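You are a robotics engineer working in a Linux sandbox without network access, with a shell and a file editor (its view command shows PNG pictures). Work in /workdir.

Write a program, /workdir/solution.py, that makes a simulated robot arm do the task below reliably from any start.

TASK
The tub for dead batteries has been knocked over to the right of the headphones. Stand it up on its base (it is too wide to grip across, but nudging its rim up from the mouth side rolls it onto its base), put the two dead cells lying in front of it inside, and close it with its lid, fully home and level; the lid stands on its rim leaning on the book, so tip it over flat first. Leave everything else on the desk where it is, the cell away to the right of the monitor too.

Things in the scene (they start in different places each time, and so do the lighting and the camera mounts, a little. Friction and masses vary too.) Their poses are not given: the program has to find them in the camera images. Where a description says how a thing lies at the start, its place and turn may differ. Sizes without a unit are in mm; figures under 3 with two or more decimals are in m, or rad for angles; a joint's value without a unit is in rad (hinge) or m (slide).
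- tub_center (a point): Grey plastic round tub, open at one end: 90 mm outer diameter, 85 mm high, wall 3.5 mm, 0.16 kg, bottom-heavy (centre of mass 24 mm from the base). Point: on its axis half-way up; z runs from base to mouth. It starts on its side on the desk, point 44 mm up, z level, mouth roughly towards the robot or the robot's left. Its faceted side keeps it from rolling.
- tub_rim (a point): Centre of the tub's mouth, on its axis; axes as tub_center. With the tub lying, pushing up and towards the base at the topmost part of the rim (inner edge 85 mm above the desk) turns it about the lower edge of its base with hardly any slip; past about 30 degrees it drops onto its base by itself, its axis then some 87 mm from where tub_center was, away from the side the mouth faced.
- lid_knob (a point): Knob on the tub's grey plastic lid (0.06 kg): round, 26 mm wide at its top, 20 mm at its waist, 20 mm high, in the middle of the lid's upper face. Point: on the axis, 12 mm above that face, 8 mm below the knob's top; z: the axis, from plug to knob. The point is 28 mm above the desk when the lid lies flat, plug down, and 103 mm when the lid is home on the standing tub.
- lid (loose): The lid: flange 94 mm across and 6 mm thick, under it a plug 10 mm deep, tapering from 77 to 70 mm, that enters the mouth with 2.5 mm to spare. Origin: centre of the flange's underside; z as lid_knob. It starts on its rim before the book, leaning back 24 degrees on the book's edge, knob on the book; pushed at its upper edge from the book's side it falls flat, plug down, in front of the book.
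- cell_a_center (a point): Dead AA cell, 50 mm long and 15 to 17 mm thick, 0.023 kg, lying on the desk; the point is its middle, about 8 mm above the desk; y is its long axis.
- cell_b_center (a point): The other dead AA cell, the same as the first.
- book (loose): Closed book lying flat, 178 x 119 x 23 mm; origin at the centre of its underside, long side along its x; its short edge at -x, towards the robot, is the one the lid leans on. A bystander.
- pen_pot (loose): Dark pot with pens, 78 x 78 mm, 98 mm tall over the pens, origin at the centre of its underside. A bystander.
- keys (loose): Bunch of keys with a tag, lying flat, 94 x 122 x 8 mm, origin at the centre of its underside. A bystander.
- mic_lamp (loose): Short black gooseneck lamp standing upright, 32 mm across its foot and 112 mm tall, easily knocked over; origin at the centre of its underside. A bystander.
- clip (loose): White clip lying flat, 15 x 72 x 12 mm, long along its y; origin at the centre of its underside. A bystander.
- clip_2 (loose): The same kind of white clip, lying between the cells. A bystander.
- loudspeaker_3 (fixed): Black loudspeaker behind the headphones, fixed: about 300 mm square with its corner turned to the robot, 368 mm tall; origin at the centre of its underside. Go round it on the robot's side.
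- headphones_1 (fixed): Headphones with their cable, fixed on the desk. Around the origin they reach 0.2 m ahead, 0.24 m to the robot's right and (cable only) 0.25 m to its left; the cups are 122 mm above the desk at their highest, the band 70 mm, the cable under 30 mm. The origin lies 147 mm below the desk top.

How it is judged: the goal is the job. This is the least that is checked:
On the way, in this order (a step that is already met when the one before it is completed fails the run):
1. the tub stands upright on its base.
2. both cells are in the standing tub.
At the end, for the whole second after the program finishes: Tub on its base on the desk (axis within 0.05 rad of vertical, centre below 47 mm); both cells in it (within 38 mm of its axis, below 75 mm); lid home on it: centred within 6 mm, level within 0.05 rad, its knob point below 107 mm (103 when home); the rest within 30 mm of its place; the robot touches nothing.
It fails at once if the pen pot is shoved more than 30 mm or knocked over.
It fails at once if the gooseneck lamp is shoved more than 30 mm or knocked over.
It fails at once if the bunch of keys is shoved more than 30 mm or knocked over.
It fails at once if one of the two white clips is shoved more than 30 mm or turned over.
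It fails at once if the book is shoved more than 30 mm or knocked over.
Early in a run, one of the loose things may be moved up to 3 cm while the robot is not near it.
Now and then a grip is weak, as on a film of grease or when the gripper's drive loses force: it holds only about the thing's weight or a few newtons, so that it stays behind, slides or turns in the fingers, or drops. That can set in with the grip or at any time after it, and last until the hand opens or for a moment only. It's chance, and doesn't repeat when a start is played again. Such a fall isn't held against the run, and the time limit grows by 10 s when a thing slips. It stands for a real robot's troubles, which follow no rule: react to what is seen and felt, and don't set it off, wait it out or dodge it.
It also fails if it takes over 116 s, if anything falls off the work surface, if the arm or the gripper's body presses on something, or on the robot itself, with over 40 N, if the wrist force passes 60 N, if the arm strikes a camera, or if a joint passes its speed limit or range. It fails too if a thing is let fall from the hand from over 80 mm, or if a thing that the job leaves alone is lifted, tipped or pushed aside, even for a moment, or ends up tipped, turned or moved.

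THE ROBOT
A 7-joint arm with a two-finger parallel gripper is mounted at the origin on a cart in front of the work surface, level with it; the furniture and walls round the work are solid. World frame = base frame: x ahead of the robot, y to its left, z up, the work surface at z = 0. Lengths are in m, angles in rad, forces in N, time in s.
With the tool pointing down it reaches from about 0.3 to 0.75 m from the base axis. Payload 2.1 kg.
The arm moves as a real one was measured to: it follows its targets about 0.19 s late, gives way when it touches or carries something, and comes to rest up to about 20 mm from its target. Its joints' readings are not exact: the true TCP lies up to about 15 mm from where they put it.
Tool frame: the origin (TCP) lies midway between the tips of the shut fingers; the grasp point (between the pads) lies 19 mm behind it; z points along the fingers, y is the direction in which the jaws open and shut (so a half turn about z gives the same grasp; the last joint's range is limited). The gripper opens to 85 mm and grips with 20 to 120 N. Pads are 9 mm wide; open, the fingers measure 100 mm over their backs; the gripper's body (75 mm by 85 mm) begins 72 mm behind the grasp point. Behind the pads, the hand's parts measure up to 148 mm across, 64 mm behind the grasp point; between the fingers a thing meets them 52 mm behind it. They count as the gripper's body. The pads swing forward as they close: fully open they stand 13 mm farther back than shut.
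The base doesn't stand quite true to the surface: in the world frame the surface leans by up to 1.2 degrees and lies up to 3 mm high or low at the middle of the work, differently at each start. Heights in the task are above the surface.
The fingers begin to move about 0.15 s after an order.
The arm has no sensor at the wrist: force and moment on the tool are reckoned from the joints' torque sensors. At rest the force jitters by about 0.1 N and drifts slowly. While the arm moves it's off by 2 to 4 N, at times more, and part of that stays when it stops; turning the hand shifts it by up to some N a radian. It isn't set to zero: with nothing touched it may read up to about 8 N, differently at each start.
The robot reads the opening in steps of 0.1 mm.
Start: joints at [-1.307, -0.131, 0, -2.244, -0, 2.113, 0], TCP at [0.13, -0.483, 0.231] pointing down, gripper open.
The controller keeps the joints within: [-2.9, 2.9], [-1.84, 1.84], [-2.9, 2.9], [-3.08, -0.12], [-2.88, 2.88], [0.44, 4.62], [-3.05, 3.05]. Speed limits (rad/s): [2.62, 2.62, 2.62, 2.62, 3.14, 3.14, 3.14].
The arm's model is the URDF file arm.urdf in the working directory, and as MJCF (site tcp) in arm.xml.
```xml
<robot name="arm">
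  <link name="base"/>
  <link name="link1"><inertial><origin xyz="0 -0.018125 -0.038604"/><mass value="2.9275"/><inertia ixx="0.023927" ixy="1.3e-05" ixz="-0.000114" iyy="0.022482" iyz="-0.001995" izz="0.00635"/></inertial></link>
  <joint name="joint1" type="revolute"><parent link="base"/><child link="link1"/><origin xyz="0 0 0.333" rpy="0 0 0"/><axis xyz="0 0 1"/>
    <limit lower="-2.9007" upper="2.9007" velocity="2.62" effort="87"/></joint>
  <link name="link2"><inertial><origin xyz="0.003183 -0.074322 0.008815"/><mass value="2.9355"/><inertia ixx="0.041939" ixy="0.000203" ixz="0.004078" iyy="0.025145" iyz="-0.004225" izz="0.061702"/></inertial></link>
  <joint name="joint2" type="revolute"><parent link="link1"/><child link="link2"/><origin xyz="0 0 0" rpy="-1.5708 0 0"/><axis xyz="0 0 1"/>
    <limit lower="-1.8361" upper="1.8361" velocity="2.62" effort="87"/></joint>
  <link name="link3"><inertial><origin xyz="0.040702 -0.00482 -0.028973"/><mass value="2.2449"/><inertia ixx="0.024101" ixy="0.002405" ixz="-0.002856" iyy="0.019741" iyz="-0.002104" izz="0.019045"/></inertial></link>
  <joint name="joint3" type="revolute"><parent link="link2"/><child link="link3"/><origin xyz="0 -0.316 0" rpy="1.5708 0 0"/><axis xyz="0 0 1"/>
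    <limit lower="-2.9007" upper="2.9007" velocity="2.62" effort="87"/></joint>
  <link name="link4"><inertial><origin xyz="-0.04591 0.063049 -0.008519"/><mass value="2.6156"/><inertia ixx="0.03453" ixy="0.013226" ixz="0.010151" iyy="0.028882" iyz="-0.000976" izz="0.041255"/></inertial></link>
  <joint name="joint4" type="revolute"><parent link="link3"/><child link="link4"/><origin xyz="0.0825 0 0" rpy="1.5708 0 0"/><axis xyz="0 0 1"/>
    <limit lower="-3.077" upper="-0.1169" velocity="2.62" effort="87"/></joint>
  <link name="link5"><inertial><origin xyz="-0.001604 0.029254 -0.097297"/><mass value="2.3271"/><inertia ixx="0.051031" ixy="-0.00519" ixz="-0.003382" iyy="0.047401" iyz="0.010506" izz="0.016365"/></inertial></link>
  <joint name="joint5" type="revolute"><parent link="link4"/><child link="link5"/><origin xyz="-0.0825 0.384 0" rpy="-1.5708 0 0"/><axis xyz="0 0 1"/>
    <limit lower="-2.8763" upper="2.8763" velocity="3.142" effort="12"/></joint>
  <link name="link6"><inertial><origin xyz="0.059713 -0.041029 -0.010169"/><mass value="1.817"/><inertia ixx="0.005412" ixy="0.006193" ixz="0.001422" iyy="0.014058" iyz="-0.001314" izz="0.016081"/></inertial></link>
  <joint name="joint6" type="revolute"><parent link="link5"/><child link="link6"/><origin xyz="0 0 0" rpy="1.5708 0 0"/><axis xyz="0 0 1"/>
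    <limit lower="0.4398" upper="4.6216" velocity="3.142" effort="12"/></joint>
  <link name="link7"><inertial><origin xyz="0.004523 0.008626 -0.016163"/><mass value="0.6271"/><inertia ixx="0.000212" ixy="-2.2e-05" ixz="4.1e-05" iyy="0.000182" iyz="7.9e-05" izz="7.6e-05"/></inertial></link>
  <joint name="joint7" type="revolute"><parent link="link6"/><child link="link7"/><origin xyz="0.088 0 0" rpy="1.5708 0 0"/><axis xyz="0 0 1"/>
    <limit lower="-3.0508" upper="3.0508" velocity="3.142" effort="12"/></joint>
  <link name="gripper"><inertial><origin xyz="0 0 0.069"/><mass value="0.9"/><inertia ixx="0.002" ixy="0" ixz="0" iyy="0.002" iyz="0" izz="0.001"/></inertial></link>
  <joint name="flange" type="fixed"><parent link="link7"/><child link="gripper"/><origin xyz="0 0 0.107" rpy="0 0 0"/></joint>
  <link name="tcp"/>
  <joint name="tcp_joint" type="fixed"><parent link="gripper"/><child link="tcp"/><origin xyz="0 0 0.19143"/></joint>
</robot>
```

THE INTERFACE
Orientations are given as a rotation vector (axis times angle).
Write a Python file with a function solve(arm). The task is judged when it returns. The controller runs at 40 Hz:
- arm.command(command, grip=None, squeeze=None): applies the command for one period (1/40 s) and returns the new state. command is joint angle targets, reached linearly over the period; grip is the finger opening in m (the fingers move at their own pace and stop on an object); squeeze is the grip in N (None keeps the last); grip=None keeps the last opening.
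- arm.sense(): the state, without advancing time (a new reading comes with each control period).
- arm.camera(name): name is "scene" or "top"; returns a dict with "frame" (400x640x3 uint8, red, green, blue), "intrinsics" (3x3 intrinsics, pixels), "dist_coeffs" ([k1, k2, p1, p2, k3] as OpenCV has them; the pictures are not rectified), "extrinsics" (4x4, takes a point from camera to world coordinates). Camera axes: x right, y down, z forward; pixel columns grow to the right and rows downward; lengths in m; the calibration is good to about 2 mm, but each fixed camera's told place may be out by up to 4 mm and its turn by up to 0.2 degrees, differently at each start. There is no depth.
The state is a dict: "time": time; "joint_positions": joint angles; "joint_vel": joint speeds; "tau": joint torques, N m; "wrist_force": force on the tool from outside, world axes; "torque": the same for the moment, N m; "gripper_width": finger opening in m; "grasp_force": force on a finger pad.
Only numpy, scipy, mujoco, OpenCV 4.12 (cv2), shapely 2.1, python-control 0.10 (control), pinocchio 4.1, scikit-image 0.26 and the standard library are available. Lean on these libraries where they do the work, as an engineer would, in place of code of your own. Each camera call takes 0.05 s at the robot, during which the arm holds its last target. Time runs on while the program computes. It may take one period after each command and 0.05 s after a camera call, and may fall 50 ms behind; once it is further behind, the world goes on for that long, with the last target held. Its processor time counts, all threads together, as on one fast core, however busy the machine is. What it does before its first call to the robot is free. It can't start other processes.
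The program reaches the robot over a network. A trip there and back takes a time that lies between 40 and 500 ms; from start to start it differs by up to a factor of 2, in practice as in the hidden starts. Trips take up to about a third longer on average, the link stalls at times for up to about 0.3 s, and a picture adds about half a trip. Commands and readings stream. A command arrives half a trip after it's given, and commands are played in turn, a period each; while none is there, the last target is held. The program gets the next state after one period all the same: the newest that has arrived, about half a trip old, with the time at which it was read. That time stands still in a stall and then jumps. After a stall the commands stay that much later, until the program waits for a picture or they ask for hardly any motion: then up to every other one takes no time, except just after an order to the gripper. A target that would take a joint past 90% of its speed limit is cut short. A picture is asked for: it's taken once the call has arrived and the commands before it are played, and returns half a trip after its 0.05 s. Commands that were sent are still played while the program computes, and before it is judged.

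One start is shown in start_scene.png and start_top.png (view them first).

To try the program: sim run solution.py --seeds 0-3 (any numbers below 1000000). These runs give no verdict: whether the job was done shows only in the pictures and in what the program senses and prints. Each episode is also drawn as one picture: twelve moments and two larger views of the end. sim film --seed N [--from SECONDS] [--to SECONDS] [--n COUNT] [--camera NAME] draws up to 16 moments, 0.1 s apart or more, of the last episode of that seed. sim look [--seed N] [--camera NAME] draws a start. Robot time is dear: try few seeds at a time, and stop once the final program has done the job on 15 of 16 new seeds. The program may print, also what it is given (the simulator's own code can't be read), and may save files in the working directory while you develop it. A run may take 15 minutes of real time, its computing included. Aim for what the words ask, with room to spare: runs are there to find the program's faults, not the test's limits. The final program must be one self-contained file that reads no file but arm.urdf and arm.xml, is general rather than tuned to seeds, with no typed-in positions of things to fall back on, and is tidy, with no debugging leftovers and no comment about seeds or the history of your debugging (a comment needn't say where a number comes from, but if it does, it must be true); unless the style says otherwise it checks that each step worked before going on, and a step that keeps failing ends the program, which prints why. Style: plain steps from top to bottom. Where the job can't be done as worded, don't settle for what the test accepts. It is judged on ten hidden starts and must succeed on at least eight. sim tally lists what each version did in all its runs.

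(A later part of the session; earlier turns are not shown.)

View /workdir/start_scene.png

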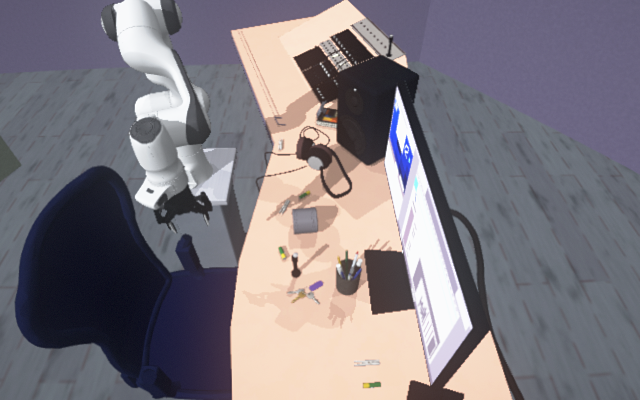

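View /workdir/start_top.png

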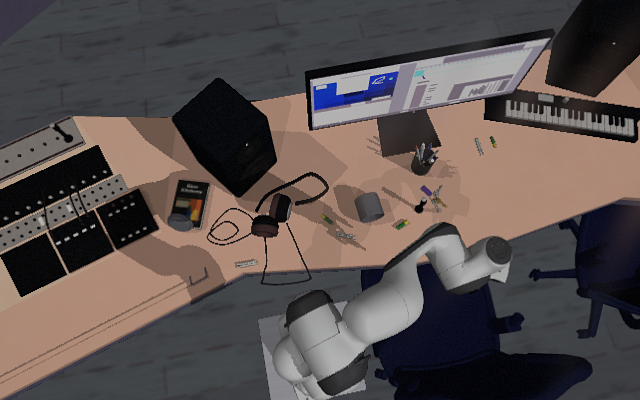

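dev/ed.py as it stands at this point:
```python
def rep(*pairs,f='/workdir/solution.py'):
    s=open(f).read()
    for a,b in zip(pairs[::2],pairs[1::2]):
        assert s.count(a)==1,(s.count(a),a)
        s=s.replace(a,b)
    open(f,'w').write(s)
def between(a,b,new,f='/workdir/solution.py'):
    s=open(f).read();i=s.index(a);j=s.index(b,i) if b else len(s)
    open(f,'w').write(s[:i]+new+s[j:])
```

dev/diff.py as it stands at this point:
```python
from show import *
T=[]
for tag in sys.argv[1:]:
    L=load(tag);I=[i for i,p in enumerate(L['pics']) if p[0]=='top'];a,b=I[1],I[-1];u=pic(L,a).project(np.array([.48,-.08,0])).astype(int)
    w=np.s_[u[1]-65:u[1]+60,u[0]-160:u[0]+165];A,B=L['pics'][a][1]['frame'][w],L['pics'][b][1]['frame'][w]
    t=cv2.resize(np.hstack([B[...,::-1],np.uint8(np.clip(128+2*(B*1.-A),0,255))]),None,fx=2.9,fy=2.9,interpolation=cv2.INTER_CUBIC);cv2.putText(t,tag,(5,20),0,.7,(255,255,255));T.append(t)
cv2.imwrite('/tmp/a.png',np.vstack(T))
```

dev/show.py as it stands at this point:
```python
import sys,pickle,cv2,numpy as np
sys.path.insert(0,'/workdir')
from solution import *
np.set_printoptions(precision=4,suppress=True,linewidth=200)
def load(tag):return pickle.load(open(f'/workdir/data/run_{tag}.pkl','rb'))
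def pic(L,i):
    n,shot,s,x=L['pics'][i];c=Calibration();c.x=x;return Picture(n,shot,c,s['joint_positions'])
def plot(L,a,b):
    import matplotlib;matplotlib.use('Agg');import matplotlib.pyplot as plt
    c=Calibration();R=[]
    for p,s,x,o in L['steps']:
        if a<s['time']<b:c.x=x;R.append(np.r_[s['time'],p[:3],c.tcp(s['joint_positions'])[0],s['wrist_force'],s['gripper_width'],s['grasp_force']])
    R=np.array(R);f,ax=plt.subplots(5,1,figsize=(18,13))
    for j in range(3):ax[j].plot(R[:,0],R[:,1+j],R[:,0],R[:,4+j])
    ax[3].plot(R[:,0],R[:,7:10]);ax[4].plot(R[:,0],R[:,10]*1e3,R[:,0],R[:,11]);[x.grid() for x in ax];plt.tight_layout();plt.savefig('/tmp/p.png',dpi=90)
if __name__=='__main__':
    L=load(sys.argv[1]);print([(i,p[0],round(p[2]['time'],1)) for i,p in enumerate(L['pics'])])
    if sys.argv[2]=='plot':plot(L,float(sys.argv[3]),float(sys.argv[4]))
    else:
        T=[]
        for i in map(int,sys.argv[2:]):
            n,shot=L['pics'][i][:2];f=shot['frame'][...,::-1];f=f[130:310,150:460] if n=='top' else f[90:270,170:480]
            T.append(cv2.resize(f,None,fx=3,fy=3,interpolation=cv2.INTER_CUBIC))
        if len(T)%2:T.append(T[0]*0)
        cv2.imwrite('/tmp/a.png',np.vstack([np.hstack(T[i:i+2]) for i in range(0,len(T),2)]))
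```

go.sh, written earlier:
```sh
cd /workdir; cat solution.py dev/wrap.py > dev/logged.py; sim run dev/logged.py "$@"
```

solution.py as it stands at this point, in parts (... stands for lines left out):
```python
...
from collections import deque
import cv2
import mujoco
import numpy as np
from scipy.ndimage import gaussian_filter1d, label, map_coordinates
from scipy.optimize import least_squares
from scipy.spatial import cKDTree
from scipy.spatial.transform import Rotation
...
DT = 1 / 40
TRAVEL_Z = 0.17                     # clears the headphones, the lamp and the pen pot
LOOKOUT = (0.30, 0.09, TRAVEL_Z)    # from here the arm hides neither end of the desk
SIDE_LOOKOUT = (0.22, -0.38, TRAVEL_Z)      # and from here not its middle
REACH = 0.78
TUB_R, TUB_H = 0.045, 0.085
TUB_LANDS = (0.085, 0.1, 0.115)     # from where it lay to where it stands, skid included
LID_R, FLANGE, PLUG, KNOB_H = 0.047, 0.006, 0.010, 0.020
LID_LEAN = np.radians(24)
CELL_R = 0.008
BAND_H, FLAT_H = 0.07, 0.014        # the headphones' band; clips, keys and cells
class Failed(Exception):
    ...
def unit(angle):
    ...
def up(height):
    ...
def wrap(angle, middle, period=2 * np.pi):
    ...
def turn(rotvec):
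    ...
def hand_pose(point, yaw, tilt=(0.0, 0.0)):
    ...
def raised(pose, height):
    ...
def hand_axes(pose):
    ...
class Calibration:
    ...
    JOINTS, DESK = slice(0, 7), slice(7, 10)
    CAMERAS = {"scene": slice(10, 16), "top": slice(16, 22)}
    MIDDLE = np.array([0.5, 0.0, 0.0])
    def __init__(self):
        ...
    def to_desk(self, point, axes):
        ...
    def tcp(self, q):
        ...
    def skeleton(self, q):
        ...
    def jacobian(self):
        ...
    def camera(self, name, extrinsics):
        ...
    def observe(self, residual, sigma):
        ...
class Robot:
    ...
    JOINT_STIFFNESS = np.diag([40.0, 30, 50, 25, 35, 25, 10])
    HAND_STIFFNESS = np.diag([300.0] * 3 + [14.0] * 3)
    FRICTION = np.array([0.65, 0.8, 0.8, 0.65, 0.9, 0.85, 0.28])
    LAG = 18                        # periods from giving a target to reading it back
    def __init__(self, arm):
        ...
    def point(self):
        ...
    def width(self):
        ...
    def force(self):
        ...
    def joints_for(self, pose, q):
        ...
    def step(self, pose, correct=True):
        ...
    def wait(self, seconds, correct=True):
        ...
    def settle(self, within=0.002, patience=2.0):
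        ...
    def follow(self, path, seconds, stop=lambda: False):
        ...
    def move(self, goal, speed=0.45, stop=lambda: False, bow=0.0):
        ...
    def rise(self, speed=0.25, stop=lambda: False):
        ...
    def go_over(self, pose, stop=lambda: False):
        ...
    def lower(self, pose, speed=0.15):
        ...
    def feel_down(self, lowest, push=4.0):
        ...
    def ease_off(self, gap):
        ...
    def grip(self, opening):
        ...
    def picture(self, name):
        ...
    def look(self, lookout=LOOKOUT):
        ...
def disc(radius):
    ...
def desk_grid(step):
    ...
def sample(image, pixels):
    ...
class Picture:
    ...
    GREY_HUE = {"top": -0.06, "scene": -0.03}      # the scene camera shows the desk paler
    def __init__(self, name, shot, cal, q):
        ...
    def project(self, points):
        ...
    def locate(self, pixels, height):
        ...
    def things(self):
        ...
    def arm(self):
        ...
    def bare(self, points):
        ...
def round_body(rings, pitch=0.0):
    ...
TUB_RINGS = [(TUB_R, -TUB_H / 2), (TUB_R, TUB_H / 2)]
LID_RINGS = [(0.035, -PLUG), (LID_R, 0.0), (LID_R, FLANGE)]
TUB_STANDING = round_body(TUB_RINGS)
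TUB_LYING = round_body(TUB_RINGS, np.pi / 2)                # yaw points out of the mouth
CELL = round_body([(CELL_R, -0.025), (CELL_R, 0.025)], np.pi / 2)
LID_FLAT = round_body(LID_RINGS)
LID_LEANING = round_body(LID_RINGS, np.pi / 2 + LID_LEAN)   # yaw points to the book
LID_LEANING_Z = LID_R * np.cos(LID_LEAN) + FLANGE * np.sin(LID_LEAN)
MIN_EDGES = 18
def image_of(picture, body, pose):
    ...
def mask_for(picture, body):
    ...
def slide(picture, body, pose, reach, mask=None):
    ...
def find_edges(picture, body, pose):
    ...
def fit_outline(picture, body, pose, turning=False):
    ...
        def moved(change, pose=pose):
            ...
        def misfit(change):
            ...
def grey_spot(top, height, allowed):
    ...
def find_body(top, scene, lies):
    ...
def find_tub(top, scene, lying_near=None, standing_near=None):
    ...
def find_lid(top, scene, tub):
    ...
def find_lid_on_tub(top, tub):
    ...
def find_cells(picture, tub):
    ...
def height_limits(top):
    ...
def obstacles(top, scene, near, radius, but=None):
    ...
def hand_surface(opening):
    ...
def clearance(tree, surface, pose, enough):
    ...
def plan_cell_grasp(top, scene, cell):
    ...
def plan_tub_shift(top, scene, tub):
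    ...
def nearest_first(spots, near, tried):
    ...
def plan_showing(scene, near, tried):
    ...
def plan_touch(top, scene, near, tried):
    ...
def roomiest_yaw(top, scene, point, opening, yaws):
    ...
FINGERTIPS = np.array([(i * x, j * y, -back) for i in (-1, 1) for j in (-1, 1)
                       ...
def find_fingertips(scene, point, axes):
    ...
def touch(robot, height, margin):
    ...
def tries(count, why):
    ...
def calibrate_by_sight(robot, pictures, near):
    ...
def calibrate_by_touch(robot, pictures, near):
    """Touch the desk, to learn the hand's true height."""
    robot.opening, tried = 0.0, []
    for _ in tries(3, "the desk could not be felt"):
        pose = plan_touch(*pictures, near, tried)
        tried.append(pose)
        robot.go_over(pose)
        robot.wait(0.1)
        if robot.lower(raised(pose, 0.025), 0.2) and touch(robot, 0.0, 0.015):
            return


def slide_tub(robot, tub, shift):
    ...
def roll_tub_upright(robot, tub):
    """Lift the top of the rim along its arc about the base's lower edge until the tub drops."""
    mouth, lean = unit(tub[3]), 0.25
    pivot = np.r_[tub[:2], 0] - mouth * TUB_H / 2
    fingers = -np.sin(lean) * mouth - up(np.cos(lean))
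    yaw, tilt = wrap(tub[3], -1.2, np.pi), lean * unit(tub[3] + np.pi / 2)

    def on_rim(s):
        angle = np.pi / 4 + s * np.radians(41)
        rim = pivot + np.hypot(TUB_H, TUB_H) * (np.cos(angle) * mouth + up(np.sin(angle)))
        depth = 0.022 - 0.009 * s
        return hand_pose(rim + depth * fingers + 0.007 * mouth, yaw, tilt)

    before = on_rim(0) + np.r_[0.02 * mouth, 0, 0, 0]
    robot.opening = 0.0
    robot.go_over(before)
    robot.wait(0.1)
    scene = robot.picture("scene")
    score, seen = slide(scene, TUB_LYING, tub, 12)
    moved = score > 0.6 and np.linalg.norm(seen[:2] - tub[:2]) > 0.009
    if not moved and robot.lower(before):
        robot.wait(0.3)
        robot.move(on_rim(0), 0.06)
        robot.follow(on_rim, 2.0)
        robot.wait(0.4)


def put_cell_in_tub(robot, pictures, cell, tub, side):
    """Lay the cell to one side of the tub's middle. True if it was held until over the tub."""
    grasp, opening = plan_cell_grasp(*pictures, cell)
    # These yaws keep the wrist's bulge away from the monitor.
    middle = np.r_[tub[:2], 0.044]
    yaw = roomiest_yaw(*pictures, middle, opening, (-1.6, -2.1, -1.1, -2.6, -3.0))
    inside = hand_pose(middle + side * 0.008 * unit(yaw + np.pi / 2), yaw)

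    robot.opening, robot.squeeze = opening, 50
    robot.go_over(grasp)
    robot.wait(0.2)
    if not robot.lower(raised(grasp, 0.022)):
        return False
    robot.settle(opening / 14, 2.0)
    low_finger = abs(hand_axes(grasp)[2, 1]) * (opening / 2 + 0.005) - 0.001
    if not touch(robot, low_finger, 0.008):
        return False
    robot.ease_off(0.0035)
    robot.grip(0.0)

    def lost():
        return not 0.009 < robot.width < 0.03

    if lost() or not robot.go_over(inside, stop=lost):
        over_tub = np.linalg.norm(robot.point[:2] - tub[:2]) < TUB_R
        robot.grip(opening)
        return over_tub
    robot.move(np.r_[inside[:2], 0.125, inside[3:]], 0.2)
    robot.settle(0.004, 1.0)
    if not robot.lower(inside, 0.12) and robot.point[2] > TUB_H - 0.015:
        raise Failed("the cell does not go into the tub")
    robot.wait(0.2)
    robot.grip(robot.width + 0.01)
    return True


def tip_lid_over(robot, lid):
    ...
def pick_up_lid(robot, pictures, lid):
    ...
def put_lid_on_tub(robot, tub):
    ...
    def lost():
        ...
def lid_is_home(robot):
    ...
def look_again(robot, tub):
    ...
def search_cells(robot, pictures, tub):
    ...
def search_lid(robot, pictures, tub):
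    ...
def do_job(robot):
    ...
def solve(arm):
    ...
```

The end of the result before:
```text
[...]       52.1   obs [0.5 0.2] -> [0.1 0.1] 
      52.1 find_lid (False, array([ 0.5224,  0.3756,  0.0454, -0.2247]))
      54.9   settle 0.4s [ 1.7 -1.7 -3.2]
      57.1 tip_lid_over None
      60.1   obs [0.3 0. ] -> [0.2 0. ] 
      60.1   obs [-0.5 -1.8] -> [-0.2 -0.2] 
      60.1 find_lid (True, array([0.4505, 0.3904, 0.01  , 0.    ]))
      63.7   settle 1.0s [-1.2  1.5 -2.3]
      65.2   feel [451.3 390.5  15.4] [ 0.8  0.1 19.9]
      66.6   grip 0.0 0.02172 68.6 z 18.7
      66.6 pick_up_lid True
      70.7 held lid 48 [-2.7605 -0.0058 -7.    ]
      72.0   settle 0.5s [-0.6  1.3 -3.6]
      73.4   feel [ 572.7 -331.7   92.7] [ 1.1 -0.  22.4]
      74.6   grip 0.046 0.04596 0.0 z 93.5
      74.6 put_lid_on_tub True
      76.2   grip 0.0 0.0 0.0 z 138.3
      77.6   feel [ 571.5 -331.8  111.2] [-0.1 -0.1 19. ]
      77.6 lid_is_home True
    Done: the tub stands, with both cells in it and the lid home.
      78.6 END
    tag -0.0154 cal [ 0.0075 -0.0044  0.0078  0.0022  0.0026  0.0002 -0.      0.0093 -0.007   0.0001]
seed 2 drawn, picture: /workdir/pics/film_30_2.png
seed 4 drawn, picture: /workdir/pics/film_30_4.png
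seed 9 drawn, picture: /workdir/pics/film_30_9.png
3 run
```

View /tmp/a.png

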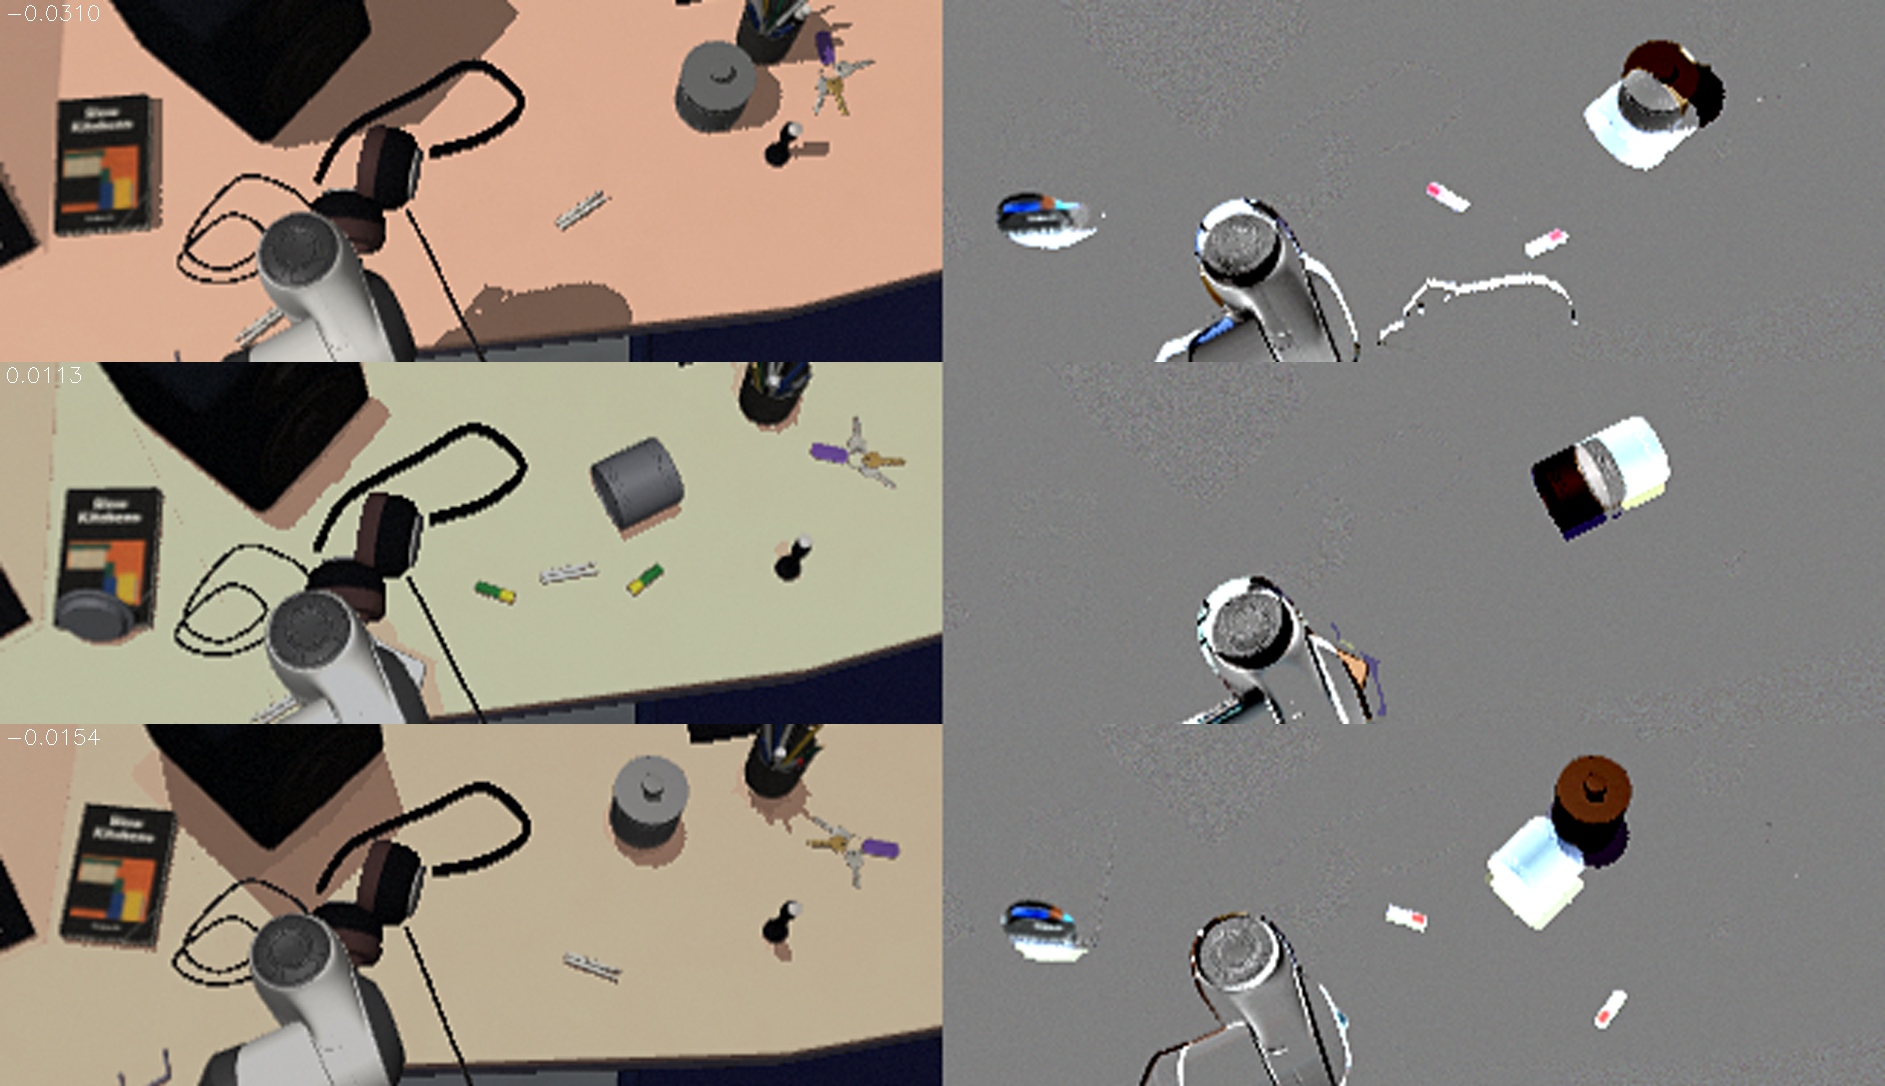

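```bash
cd /workdir/dev; python - <<'E'
from ed import *
between('''    robot.wait(0.1)
    scene = robot.picture("scene")
    score, seen''','''        robot.move(on_rim(0)''','''    robot.wait(0.2)
    if robot.lower(before):
        robot.settle(0.004, 1.0)
''')
E
cat > rep.sh <<'E'
cd /workdir/dev; sh go.sh --seeds $1 > /tmp/o.txt; grep -v "find_tub (True\|roomiest\|obs.*[0-9]\] $\|plan_showing\|plan_touch\|find_cells\|grip 0.0[24]\|drawn\|find_lid (False" /tmp/o.txt | cut -c1-150; python diff.py $(grep -o "tag [-0-9.]*" /tmp/o.txt | cut -c5-)
E
sh rep.sh 4-7
```

View /tmp/a.png

```text
seed 4: ran (92.71 s, 0.73 s of it while the program computed)
  peaks (forces smoothed over 0.04 s; joint_speed as a share of its limit): {'wrist_N': 17.03, 'joint_speed': 0.79}
  printed:
       2.8 find_tub (False, array([ 0.5187, -0.3786,  0.044 ,  1.7609]))
       5.5 find_fingertips [-0.75 -2.75]
       8.7   feel [ 595.1 -306.     5. ] [ 0.1 -1.  16.7]
      12.1 find_tub (False, array([ 0.5125, -0.3668,  0.044 ,  1.7664]))
      12.1 plan_tub_shift 0.065
      14.8   settle 1.0s [-1.9 -9.2 -1.1]
      17.7 slide_tub None
      20.8 find_tub (False, array([ 0.4997, -0.3076,  0.044 ,  1.7663]))
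      20.8 plan_tub_shift 0.0
      23.9   settle 0.7s [-3.6  1.7 -4.7]
      27.0 roll_tub_upright None
      29.9 plan_cell_grasp (array([ 0.3867, -0.2859,  0.003 , -1.1419, -0.    ,  0.    ]), 0.042)
      33.1   settle 0.5s [-2.7  1.  -3.1]
      34.5   feel [ 386.8 -285.     2.1] [ 0.1  0.9 20.6]
      36.1   grip 0.0 0.0132 49.9 z 2.4
      39.1   settle 0.7s [ 0.4  0.1 -3. ]
      40.7 put_cell_in_tub True
      44.2 plan_cell_grasp (array([ 0.4205, -0.1045,  0.003 , -2.1868,  0.    ,  0.    ]), 0.042)
      47.0   settle 0.5s [-2.7  0.7 -5.5]
      48.3   feel [ 419.8 -103.7   -1. ] [-0.7  0.8 13.8]
      48.3   obs [0.] -> [0.] 
      50.0   grip 0.0 0.0132 49.5 z 2.1
      53.6   settle 1.0s [-1.2 -3.9 -5.1]
      55.4 put_cell_in_tub True
      61.1 find_fingertips [-1.25 -1.  ]
      64.0   settle 0.4s [-1.2  1.1 -1.8]
      66.2 tip_lid_over None
      68.9 find_lid (True, array([0.4419, 0.3951, 0.01  , 0.    ]))
      72.8   settle 1.4s [-1.8 -0.9  0.4]
      74.4   feel [441.8 395.3  15.6] [-0.1  0.2 20.9]
      76.1   grip 0.0 0.02172 68.7 z 19.2
      76.1 pick_up_lid True
      80.1 held lid 54 [ 0.6963 -1.4487 -7.    ]
      81.7   settle 0.8s [ 0.8  1.2 -3.5]
      83.3   feel [ 534.1 -424.7   92.3] [ 1.5 -0.1 28.8]
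      84.6 put_lid_on_tub True
      86.2   grip 0.0 0.0 0.0 z 138.8
      87.6   feel [ 532.4 -423.9  110.8] [-0.2  0.6 20.1]
      87.6 lid_is_home True
    Done: the tub stands, with both cells in it and the lid home.
      88.7 END
    tag 0.0113 cal [ 0.0063 -0.0014  0.0066 -0.0011  0.0021 -0.0026  0.      0.0062 -0.0077 -0.0008]
seed 5: ran (86.28 s, 0.62 s of it while the program computed)
  peaks (forces smoothed over 0.04 s; joint_speed as a share of its limit): {'wrist_N': 17.95, 'joint_speed': 0.79}
  printed:
       2.8 find_tub (False, array([ 0.5961, -0.2676,  0.044 ,  2.4524]))
       5.1 find_fingertips [ 0.5 -2. ]
       8.5   feel [ 501.8 -349.6   -0.2] [-3.2  0.4 18.3]
       8.5   obs [-0.2] -> [-0.] 
      11.9 find_tub (False, array([ 0.5968, -0.2694,  0.044 ,  2.4497]))
      11.9 plan_tub_shift 0.0
      15.2   settle 0.5s [-2.1  1.2 -5. ]
      18.2 roll_tub_upright None
      21.2 plan_cell_grasp (array([ 0.4025, -0.3376,  0.003 , -1.5574, -0.    ,  0.    ]), 0.042)
      24.5   settle 0.5s [-2.5 -0.  -2.8]
      25.9   feel [ 402.2 -337.3   -1.2] [-0.2  0.3 15.8]
      27.3   grip 0.0 0.0132 49.6 z 2.1
      30.7   settle 1.0s [ 2.3  3.6 -3.6]
      32.5 put_cell_in_tub True
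      35.9   obs [ 1.  -1.5] -> [ 0.7 -1. ] 
      35.9 plan_cell_grasp (array([ 0.4269, -0.1064,  0.003 ,  0.2525,  0.    , -0.    ]), 0.042)
      39.9   settle 0.6s [-2.3 -1.1 -2.8]
      41.3   feel [ 427.1 -108.4    1.9] [ 0.1 -2.  16.6]
      41.3   obs [2.9] -> [1.] 
      42.9   grip 0.0 0.0132 49.6 z 2.9
      46.3   settle 0.5s [-2.1  0.9 -6.5]
      48.1 put_cell_in_tub True
      53.5 find_fingertips [-1.5  -1.25]
      56.5   settle 0.6s [ 2.8 -1.  -4. ]
      58.7 tip_lid_over None
      61.5 find_lid (True, array([0.4625, 0.3882, 0.01  , 0.    ]))
      65.1   settle 1.1s [-1.8 -0.4  0.8]
      66.6   feel [463.9 385.9  16.5] [ 1.5 -2.3 19.5]
      67.9   grip 0.0 0.02148 68.6 z 19.8
      67.9 pick_up_lid True
      71.9 held lid 50 [-3.8835  1.8483 -7.    ]
      75.2   settle 2.5s [3.1 1.3 0.7]
      76.8   feel [ 683.3 -332.8   91.3] [-0.3  2.8 26.3]
      78.1 put_lid_on_tub True
      79.7   grip 0.0 0.0 0.0 z 140.0
      81.2   feel [ 682.5 -332.7  109.7] [-1.1  2.9 22.7]
      81.2 lid_is_home True
    Done: the tub stands, with both cells in it and the lid home.
      82.3 END
    tag -0.0335 cal [ 0.0063  0.0004  0.0065  0.0043  0.0019  0.0027  0.     -0.0129  0.0078 -0.0007]
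seed 6: ran (91.5 s, 0.74 s of it while the program computed)
  peaks (forces smoothed over 0.04 s; joint_speed as a share of its limit): {'wrist_N': 16.49, 'joint_speed': 0.8}
  printed:
       2.9 find_tub (False, array([ 0.4601, -0.3737,  0.044 ,  2.2704]))
       5.3 find_fingertips [ 2.25 -2.  ]
       5.3   obs [-2.2  2. ] -> [-0.1  0. ] 
       8.7   feel [ 534.5 -314.     2.2] [-0.5  6.  18.4]
      12.1 find_tub (False, array([ 0.4408, -0.3844,  0.044 ,  2.2681]))
      12.1 plan_tub_shift 0.025
      14.8   settle 1.0s [ 2.2 -1.7  0.9]
      17.1 slide_tub None
      20.4 find_tub (False, array([ 0.4257, -0.367 ,  0.044 ,  2.2674]))
      20.4 plan_tub_shift 0.0
      23.5   settle 0.5s [-3.4  2.  -4.7]
      26.6 roll_tub_upright None
      29.4 plan_cell_grasp (array([ 0.4158, -0.098 ,  0.003 , -1.5625, -0.    ,  0.    ]), 0.042)
      32.7   settle 0.8s [-2.9  0.7 -3.7]
      34.0   feel [415.8 -98.1   1.9] [ 0.  -0.1 15.9]
      35.4   grip 0.0 0.01308 50.1 z 3.7
      38.4   settle 0.5s [-1.2 -2.5 -3.8]
      40.2 put_cell_in_tub True
      43.5 plan_cell_grasp (array([ 0.3057, -0.365 ,  0.003 , -1.3635, -0.    ,  0.    ]), 0.042)
      47.4   settle 0.8s [ 0.8  2.8 -2.3]
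      48.8   feel [ 305.1 -365.5    0. ] [-0.6 -0.5 16.3]
      50.1   grip 0.0 0.01308 49.7 z 3.1
      52.9   settle 0.5s [-0.4 -1.2 -1.6]
      54.6 put_cell_in_tub True
      60.0 find_fingertips [-1.   -0.75]
      62.9   settle 0.4s [ 1.1 -2.7 -1.2]
      65.1 tip_lid_over None
      67.8 find_lid (True, array([0.4605, 0.3956, 0.01  , 0.    ]))
      72.4   settle 2.0s [ 3.9  0.9 -1.3]
      73.9   feel [460.8 393.5  17.3] [ 0.3 -2.1 21.8]
      75.2   grip 0.0 0.02172 68.6 z 21.4
      75.2 pick_up_lid True
      79.3 held lid 57 [ 2.0568  2.3714 -7.    ]
      80.9   settle 0.8s [ 0.1  1.5 -2.3]
      82.4   feel [ 494.9 -442.6   91.2] [ 0.9 -0.2 24.7]
      83.5 put_lid_on_tub True
      85.0   grip 0.0 0.0 0.0 z 139.7
      86.5   feel [ 493.2 -442.2  110.2] [-0.8  0.2 19.4]
      86.5 lid_is_home True
    Done: the tub stands, with both cells in it and the lid home.
      87.5 END
    tag -0.0017 cal [ 0.0075  0.0001  0.0078  0.0034  0.0025  0.0024 -0.      0.0026 -0.0071 -0.002 ]
seed 7: ran (90.82 s, 0.67 s of it while the program computed)
  peaks (forces smoothed over 0.04 s; joint_speed as a share of its limit): {'wrist_N': 16.77, 'joint_speed': 0.79}
  printed:
       2.7   obs [ 4.  -0.6] -> [0.2 0. ] 
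       2.7 find_tub (False, array([ 0.5287, -0.3544,  0.044 ,  2.0875]))
       5.2 find_fingertips [ 1.25 -2.  ]
       8.6   feel [ 563.4 -254.2    1.7] [-1.6  5.8 17.9]
      11.9 find_tub (False, array([ 0.5283, -0.3565,  0.044 ,  2.0875]))
      11.9 plan_tub_shift 0.07
      14.5   settle 1.0s [-1.  -3.3  0.5]
      17.5 slide_tub None
      20.5 find_tub (False, array([ 0.492 , -0.2953,  0.044 ,  2.1085]))
      20.5 plan_tub_shift 0.0
      23.6   settle 0.6s [-3.   2.5 -3.7]
      26.6 roll_tub_upright None
      29.3 plan_cell_grasp (array([ 0.4508, -0.084 ,  0.003 , -1.5709, -0.    , -0.2   ]), 0.042)
      32.2   settle 0.5s [-2.8 -1.1 -3.8]
      33.4   feel [449.  -84.3   4.1] [-1.9 -0.3 15.1]
      33.4   obs [-0.] -> [-0.] 
      34.6   grip 0.0 0.012960000000000001 49.7 z 6.9
      37.6   settle 0.5s [-1.2 -0.5 -2.5]
      39.4 put_cell_in_tub True
      42.5 plan_cell_grasp (array([ 0.3533, -0.3419,  0.003 , -2.9325,  0.    , -0.    ]), 0.042)
      46.0   settle 0.6s [-0.4 -0.7 -5.1]
      47.5   feel [ 353.1 -342.7   -5.3] [-0.2 -0.8 15.5]
      49.1   grip 0.0 0.0132 49.5 z 0.8
      52.2   settle 0.5s [ 0.2 -3.5 -8.3]
      54.0 put_cell_in_tub True
      59.3 find_fingertips [-0.75 -0.25]
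      62.2   settle 0.5s [ 1.2 -2.2 -2.5]
      64.4 tip_lid_over None
      67.0   obs [-2.8  2.2] -> [-0.6 -0. ] 
      67.0 find_lid (True, array([0.4188, 0.3912, 0.01  , 0.    ]))
      70.5   settle 1.0s [-1.6  0.5  0.1]
      72.0   feel [419.7 390.6  18. ] [ 0.9 -0.6 19.5]
      73.2   grip 0.0 0.02172 68.7 z 22.4
      73.2 pick_up_lid True
      77.1 held lid 21 [ 2.0156  2.3231 -7.    ]
      80.4   settle 2.5s [ 1.4 -1.   0.6]
      81.8   feel [ 550.3 -381.9   92.5] [-1.1  0.9 23. ]
      82.9 put_lid_on_tub True
      84.4   grip 0.0 0.0 0.0 z 140.8
      85.9   feel [ 550.1 -381.2  110.6] [-1.3  1.6 19.9]
      85.9 lid_is_home True
    Done: the tub stands, with both cells in it and the lid home.
      86.9 END
    tag -0.0231 cal [ 0.0062  0.0006  0.0065  0.0016  0.0021  0.0007  0.     -0.0097  0.0092 -0.0005]
4 run
```

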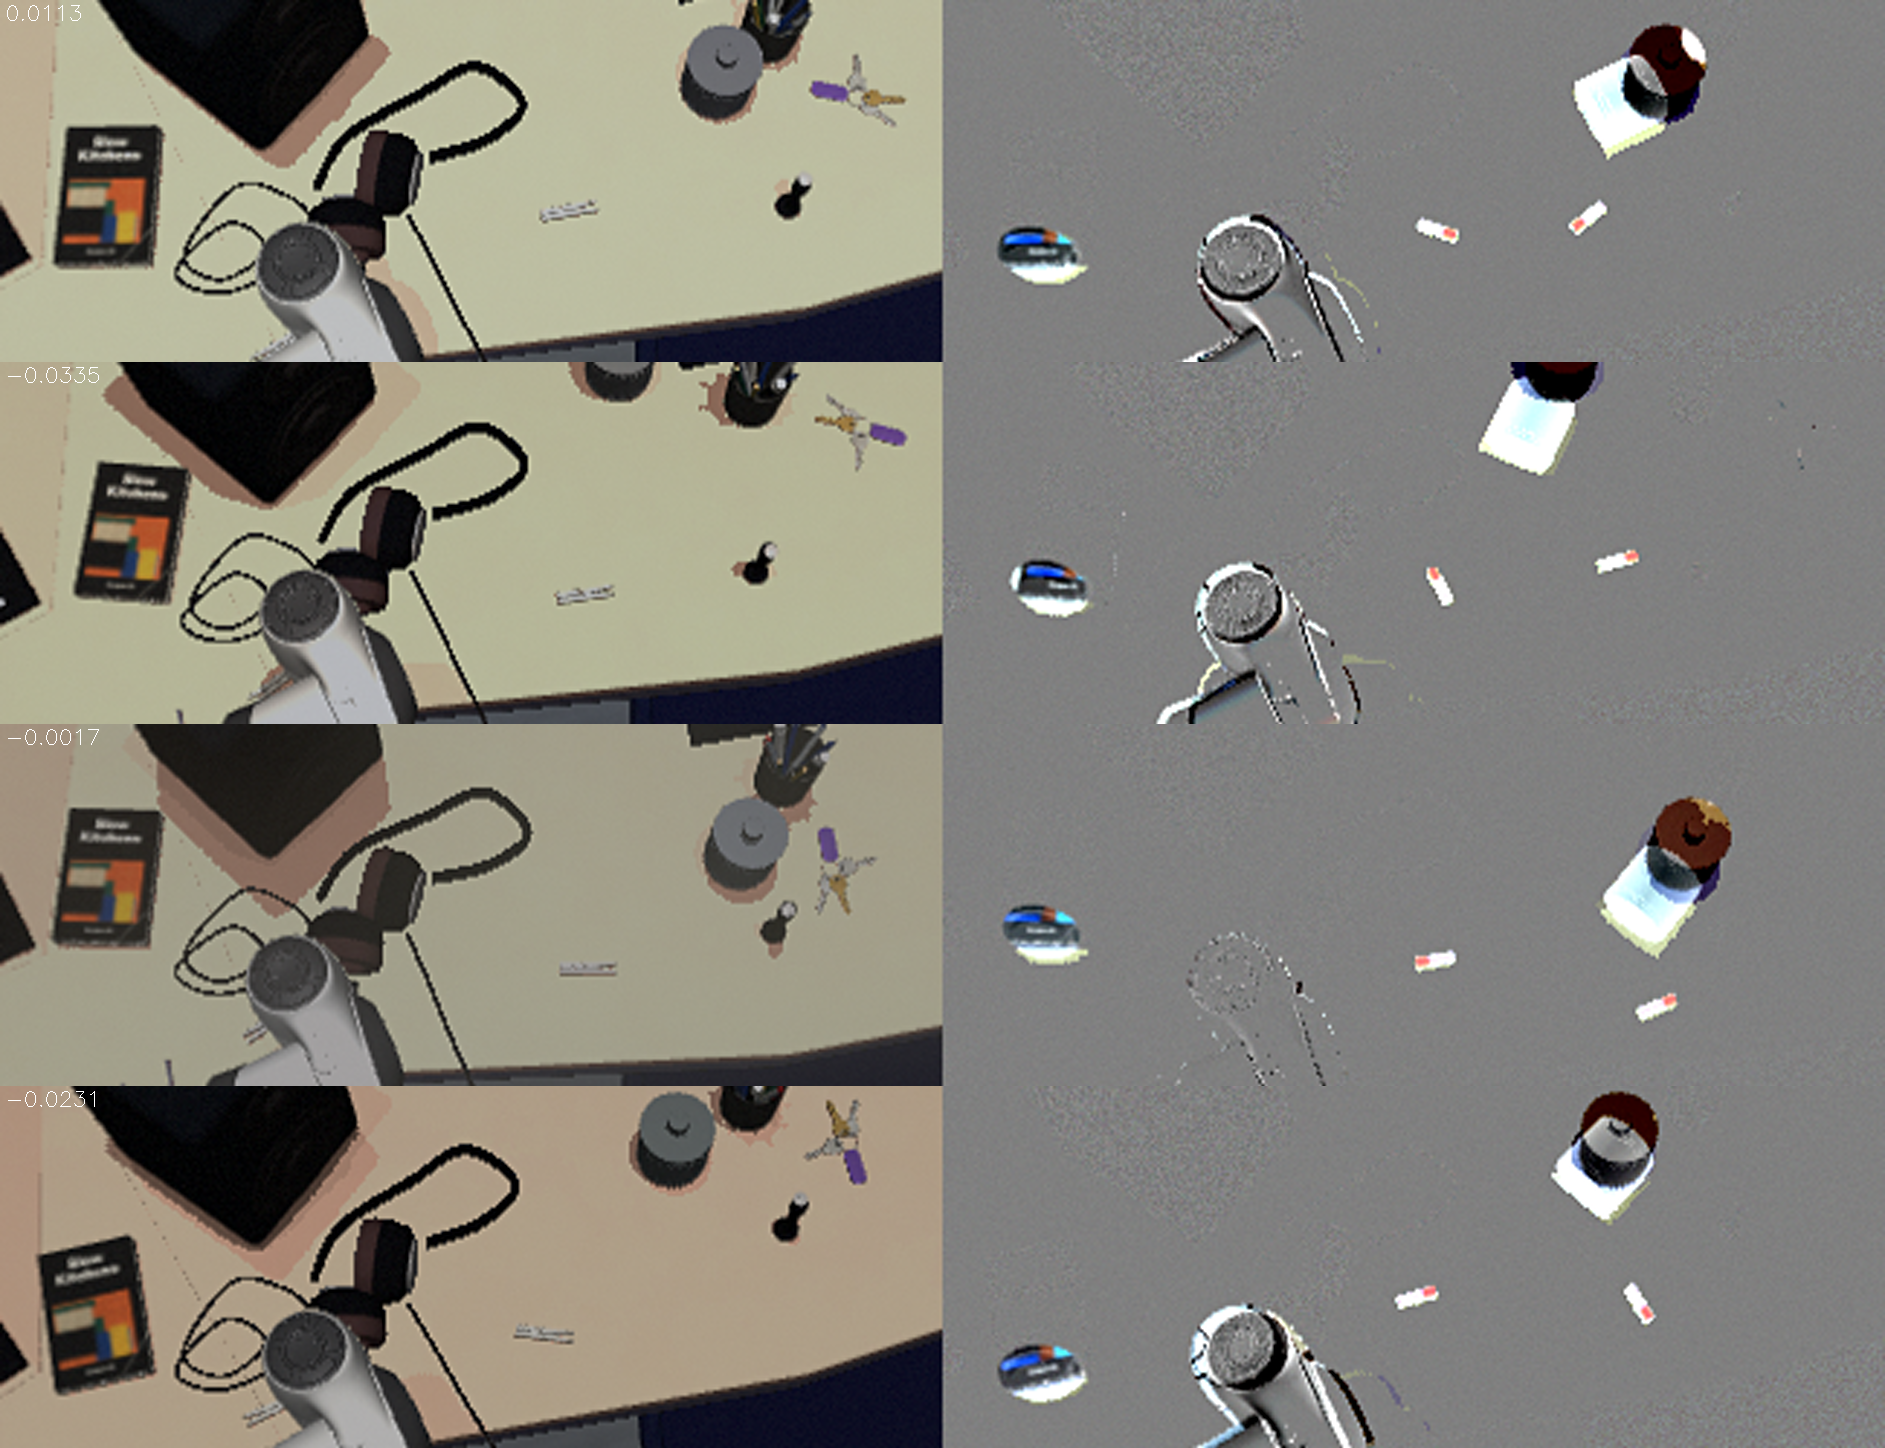

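```bash
cd /workdir/dev; cat > weak.py <<'E'
from show import *
import glob
for tag in sys.argv[1:] or [f[18:-4] for f in glob.glob('/workdir/data/run_*.pkl')]:
    L=load(tag);S=np.array([(s['time'],o,s['gripper_width'],s['grasp_force']) for p,s,x,o in L['steps']]);held=False
    for i in range(12,len(S)):
        if S[i,1]>0:held=False
        elif not held and S[i-12,1]==0 and S[i,2]>.008 and abs(S[i,2]-S[i-6,2])<.0003 and S[i,0]-S[i-6,0]>.1 and S[i-45,1]>0 and S[i,3]>.2:held=True;w0=S[i,2];j=i
        if held and (abs(S[i,2]-w0)>.0008 or S[i,3]<35):
            k=np.argmax(S[i:,1]>0);print(tag,'gripped',S[j,0],'odd from',S[i,0],'to',S[i+k,0],'\n  w',(S[i-2:i+k:max(k//14,1),2]*1e3).round(1),'\n  f',S[i-2:i+k:max(k//14,1),3].round(1));held=False;S[i:i+k,3]=0
E
python weak.py; python - <<'E'
from show import *
T=[]
for tag in('-0.0231','-0.0017','-0.0335','0.0113','-0.0310','-0.0154'):
    L=load(tag);i=len(L['pics'])-3;P=pic(L,i);h=P.cal.tcp(P.q)[0];n,p=fit_outline(P,LID_FLAT,np.r_[h-up(.007),0]);u=P.project(h).astype(int);x,y=u-[30,22]
    t=cv2.resize(L['pics'][i][1]['frame'][y:y+60,x:x+60,::-1],None,fx=10,fy=10,interpolation=cv2.INTER_CUBIC);f=lambda q:(q-[x,y]+.5)*10
    cv2.polylines(t,[cv2.convexHull(np.int32(f(image_of(P,LID_FLAT,p))))],True,(0,0,255))
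    for e in find_edges(P,LID_FLAT,p)[2]:cv2.circle(t,tuple(np.int32(f(e))),2,(0,255,0),-1)
    T.append(t)
cv2.imwrite('/tmp/a.png',np.vstack([np.hstack(T[:3]),np.hstack(T[3:])]))
E
```

View /tmp/a.png

```text
-0.0017 gripped 35.3917 odd from 35.4583 to 39.6333 
  w [13.1 16.  16.  16.  16.  16.  16.  16.  16.  16.  16.  16.  16.  16.  16.  16. ] 
  f [50.1  7.3  7.3  7.3  7.3  7.3  7.3  7.3  7.3  7.3  7.3  7.3  7.3  7.3  7.3  7.3]
-0.0154 gripped 41.8083 odd from 41.9 to 46.05 
  w [13.2 16.1 16.1 16.1 16.1 16.1 16.1 16.1 16.1 16.1 16.1 16.1 16.1 16.1 16.1 16.1] 
  f [49.8  7.2  7.1  7.1  7.1  7.3  7.3  7.3  7.3  7.3  7.3  7.3  7.3  7.3  7.3  7.3]
```

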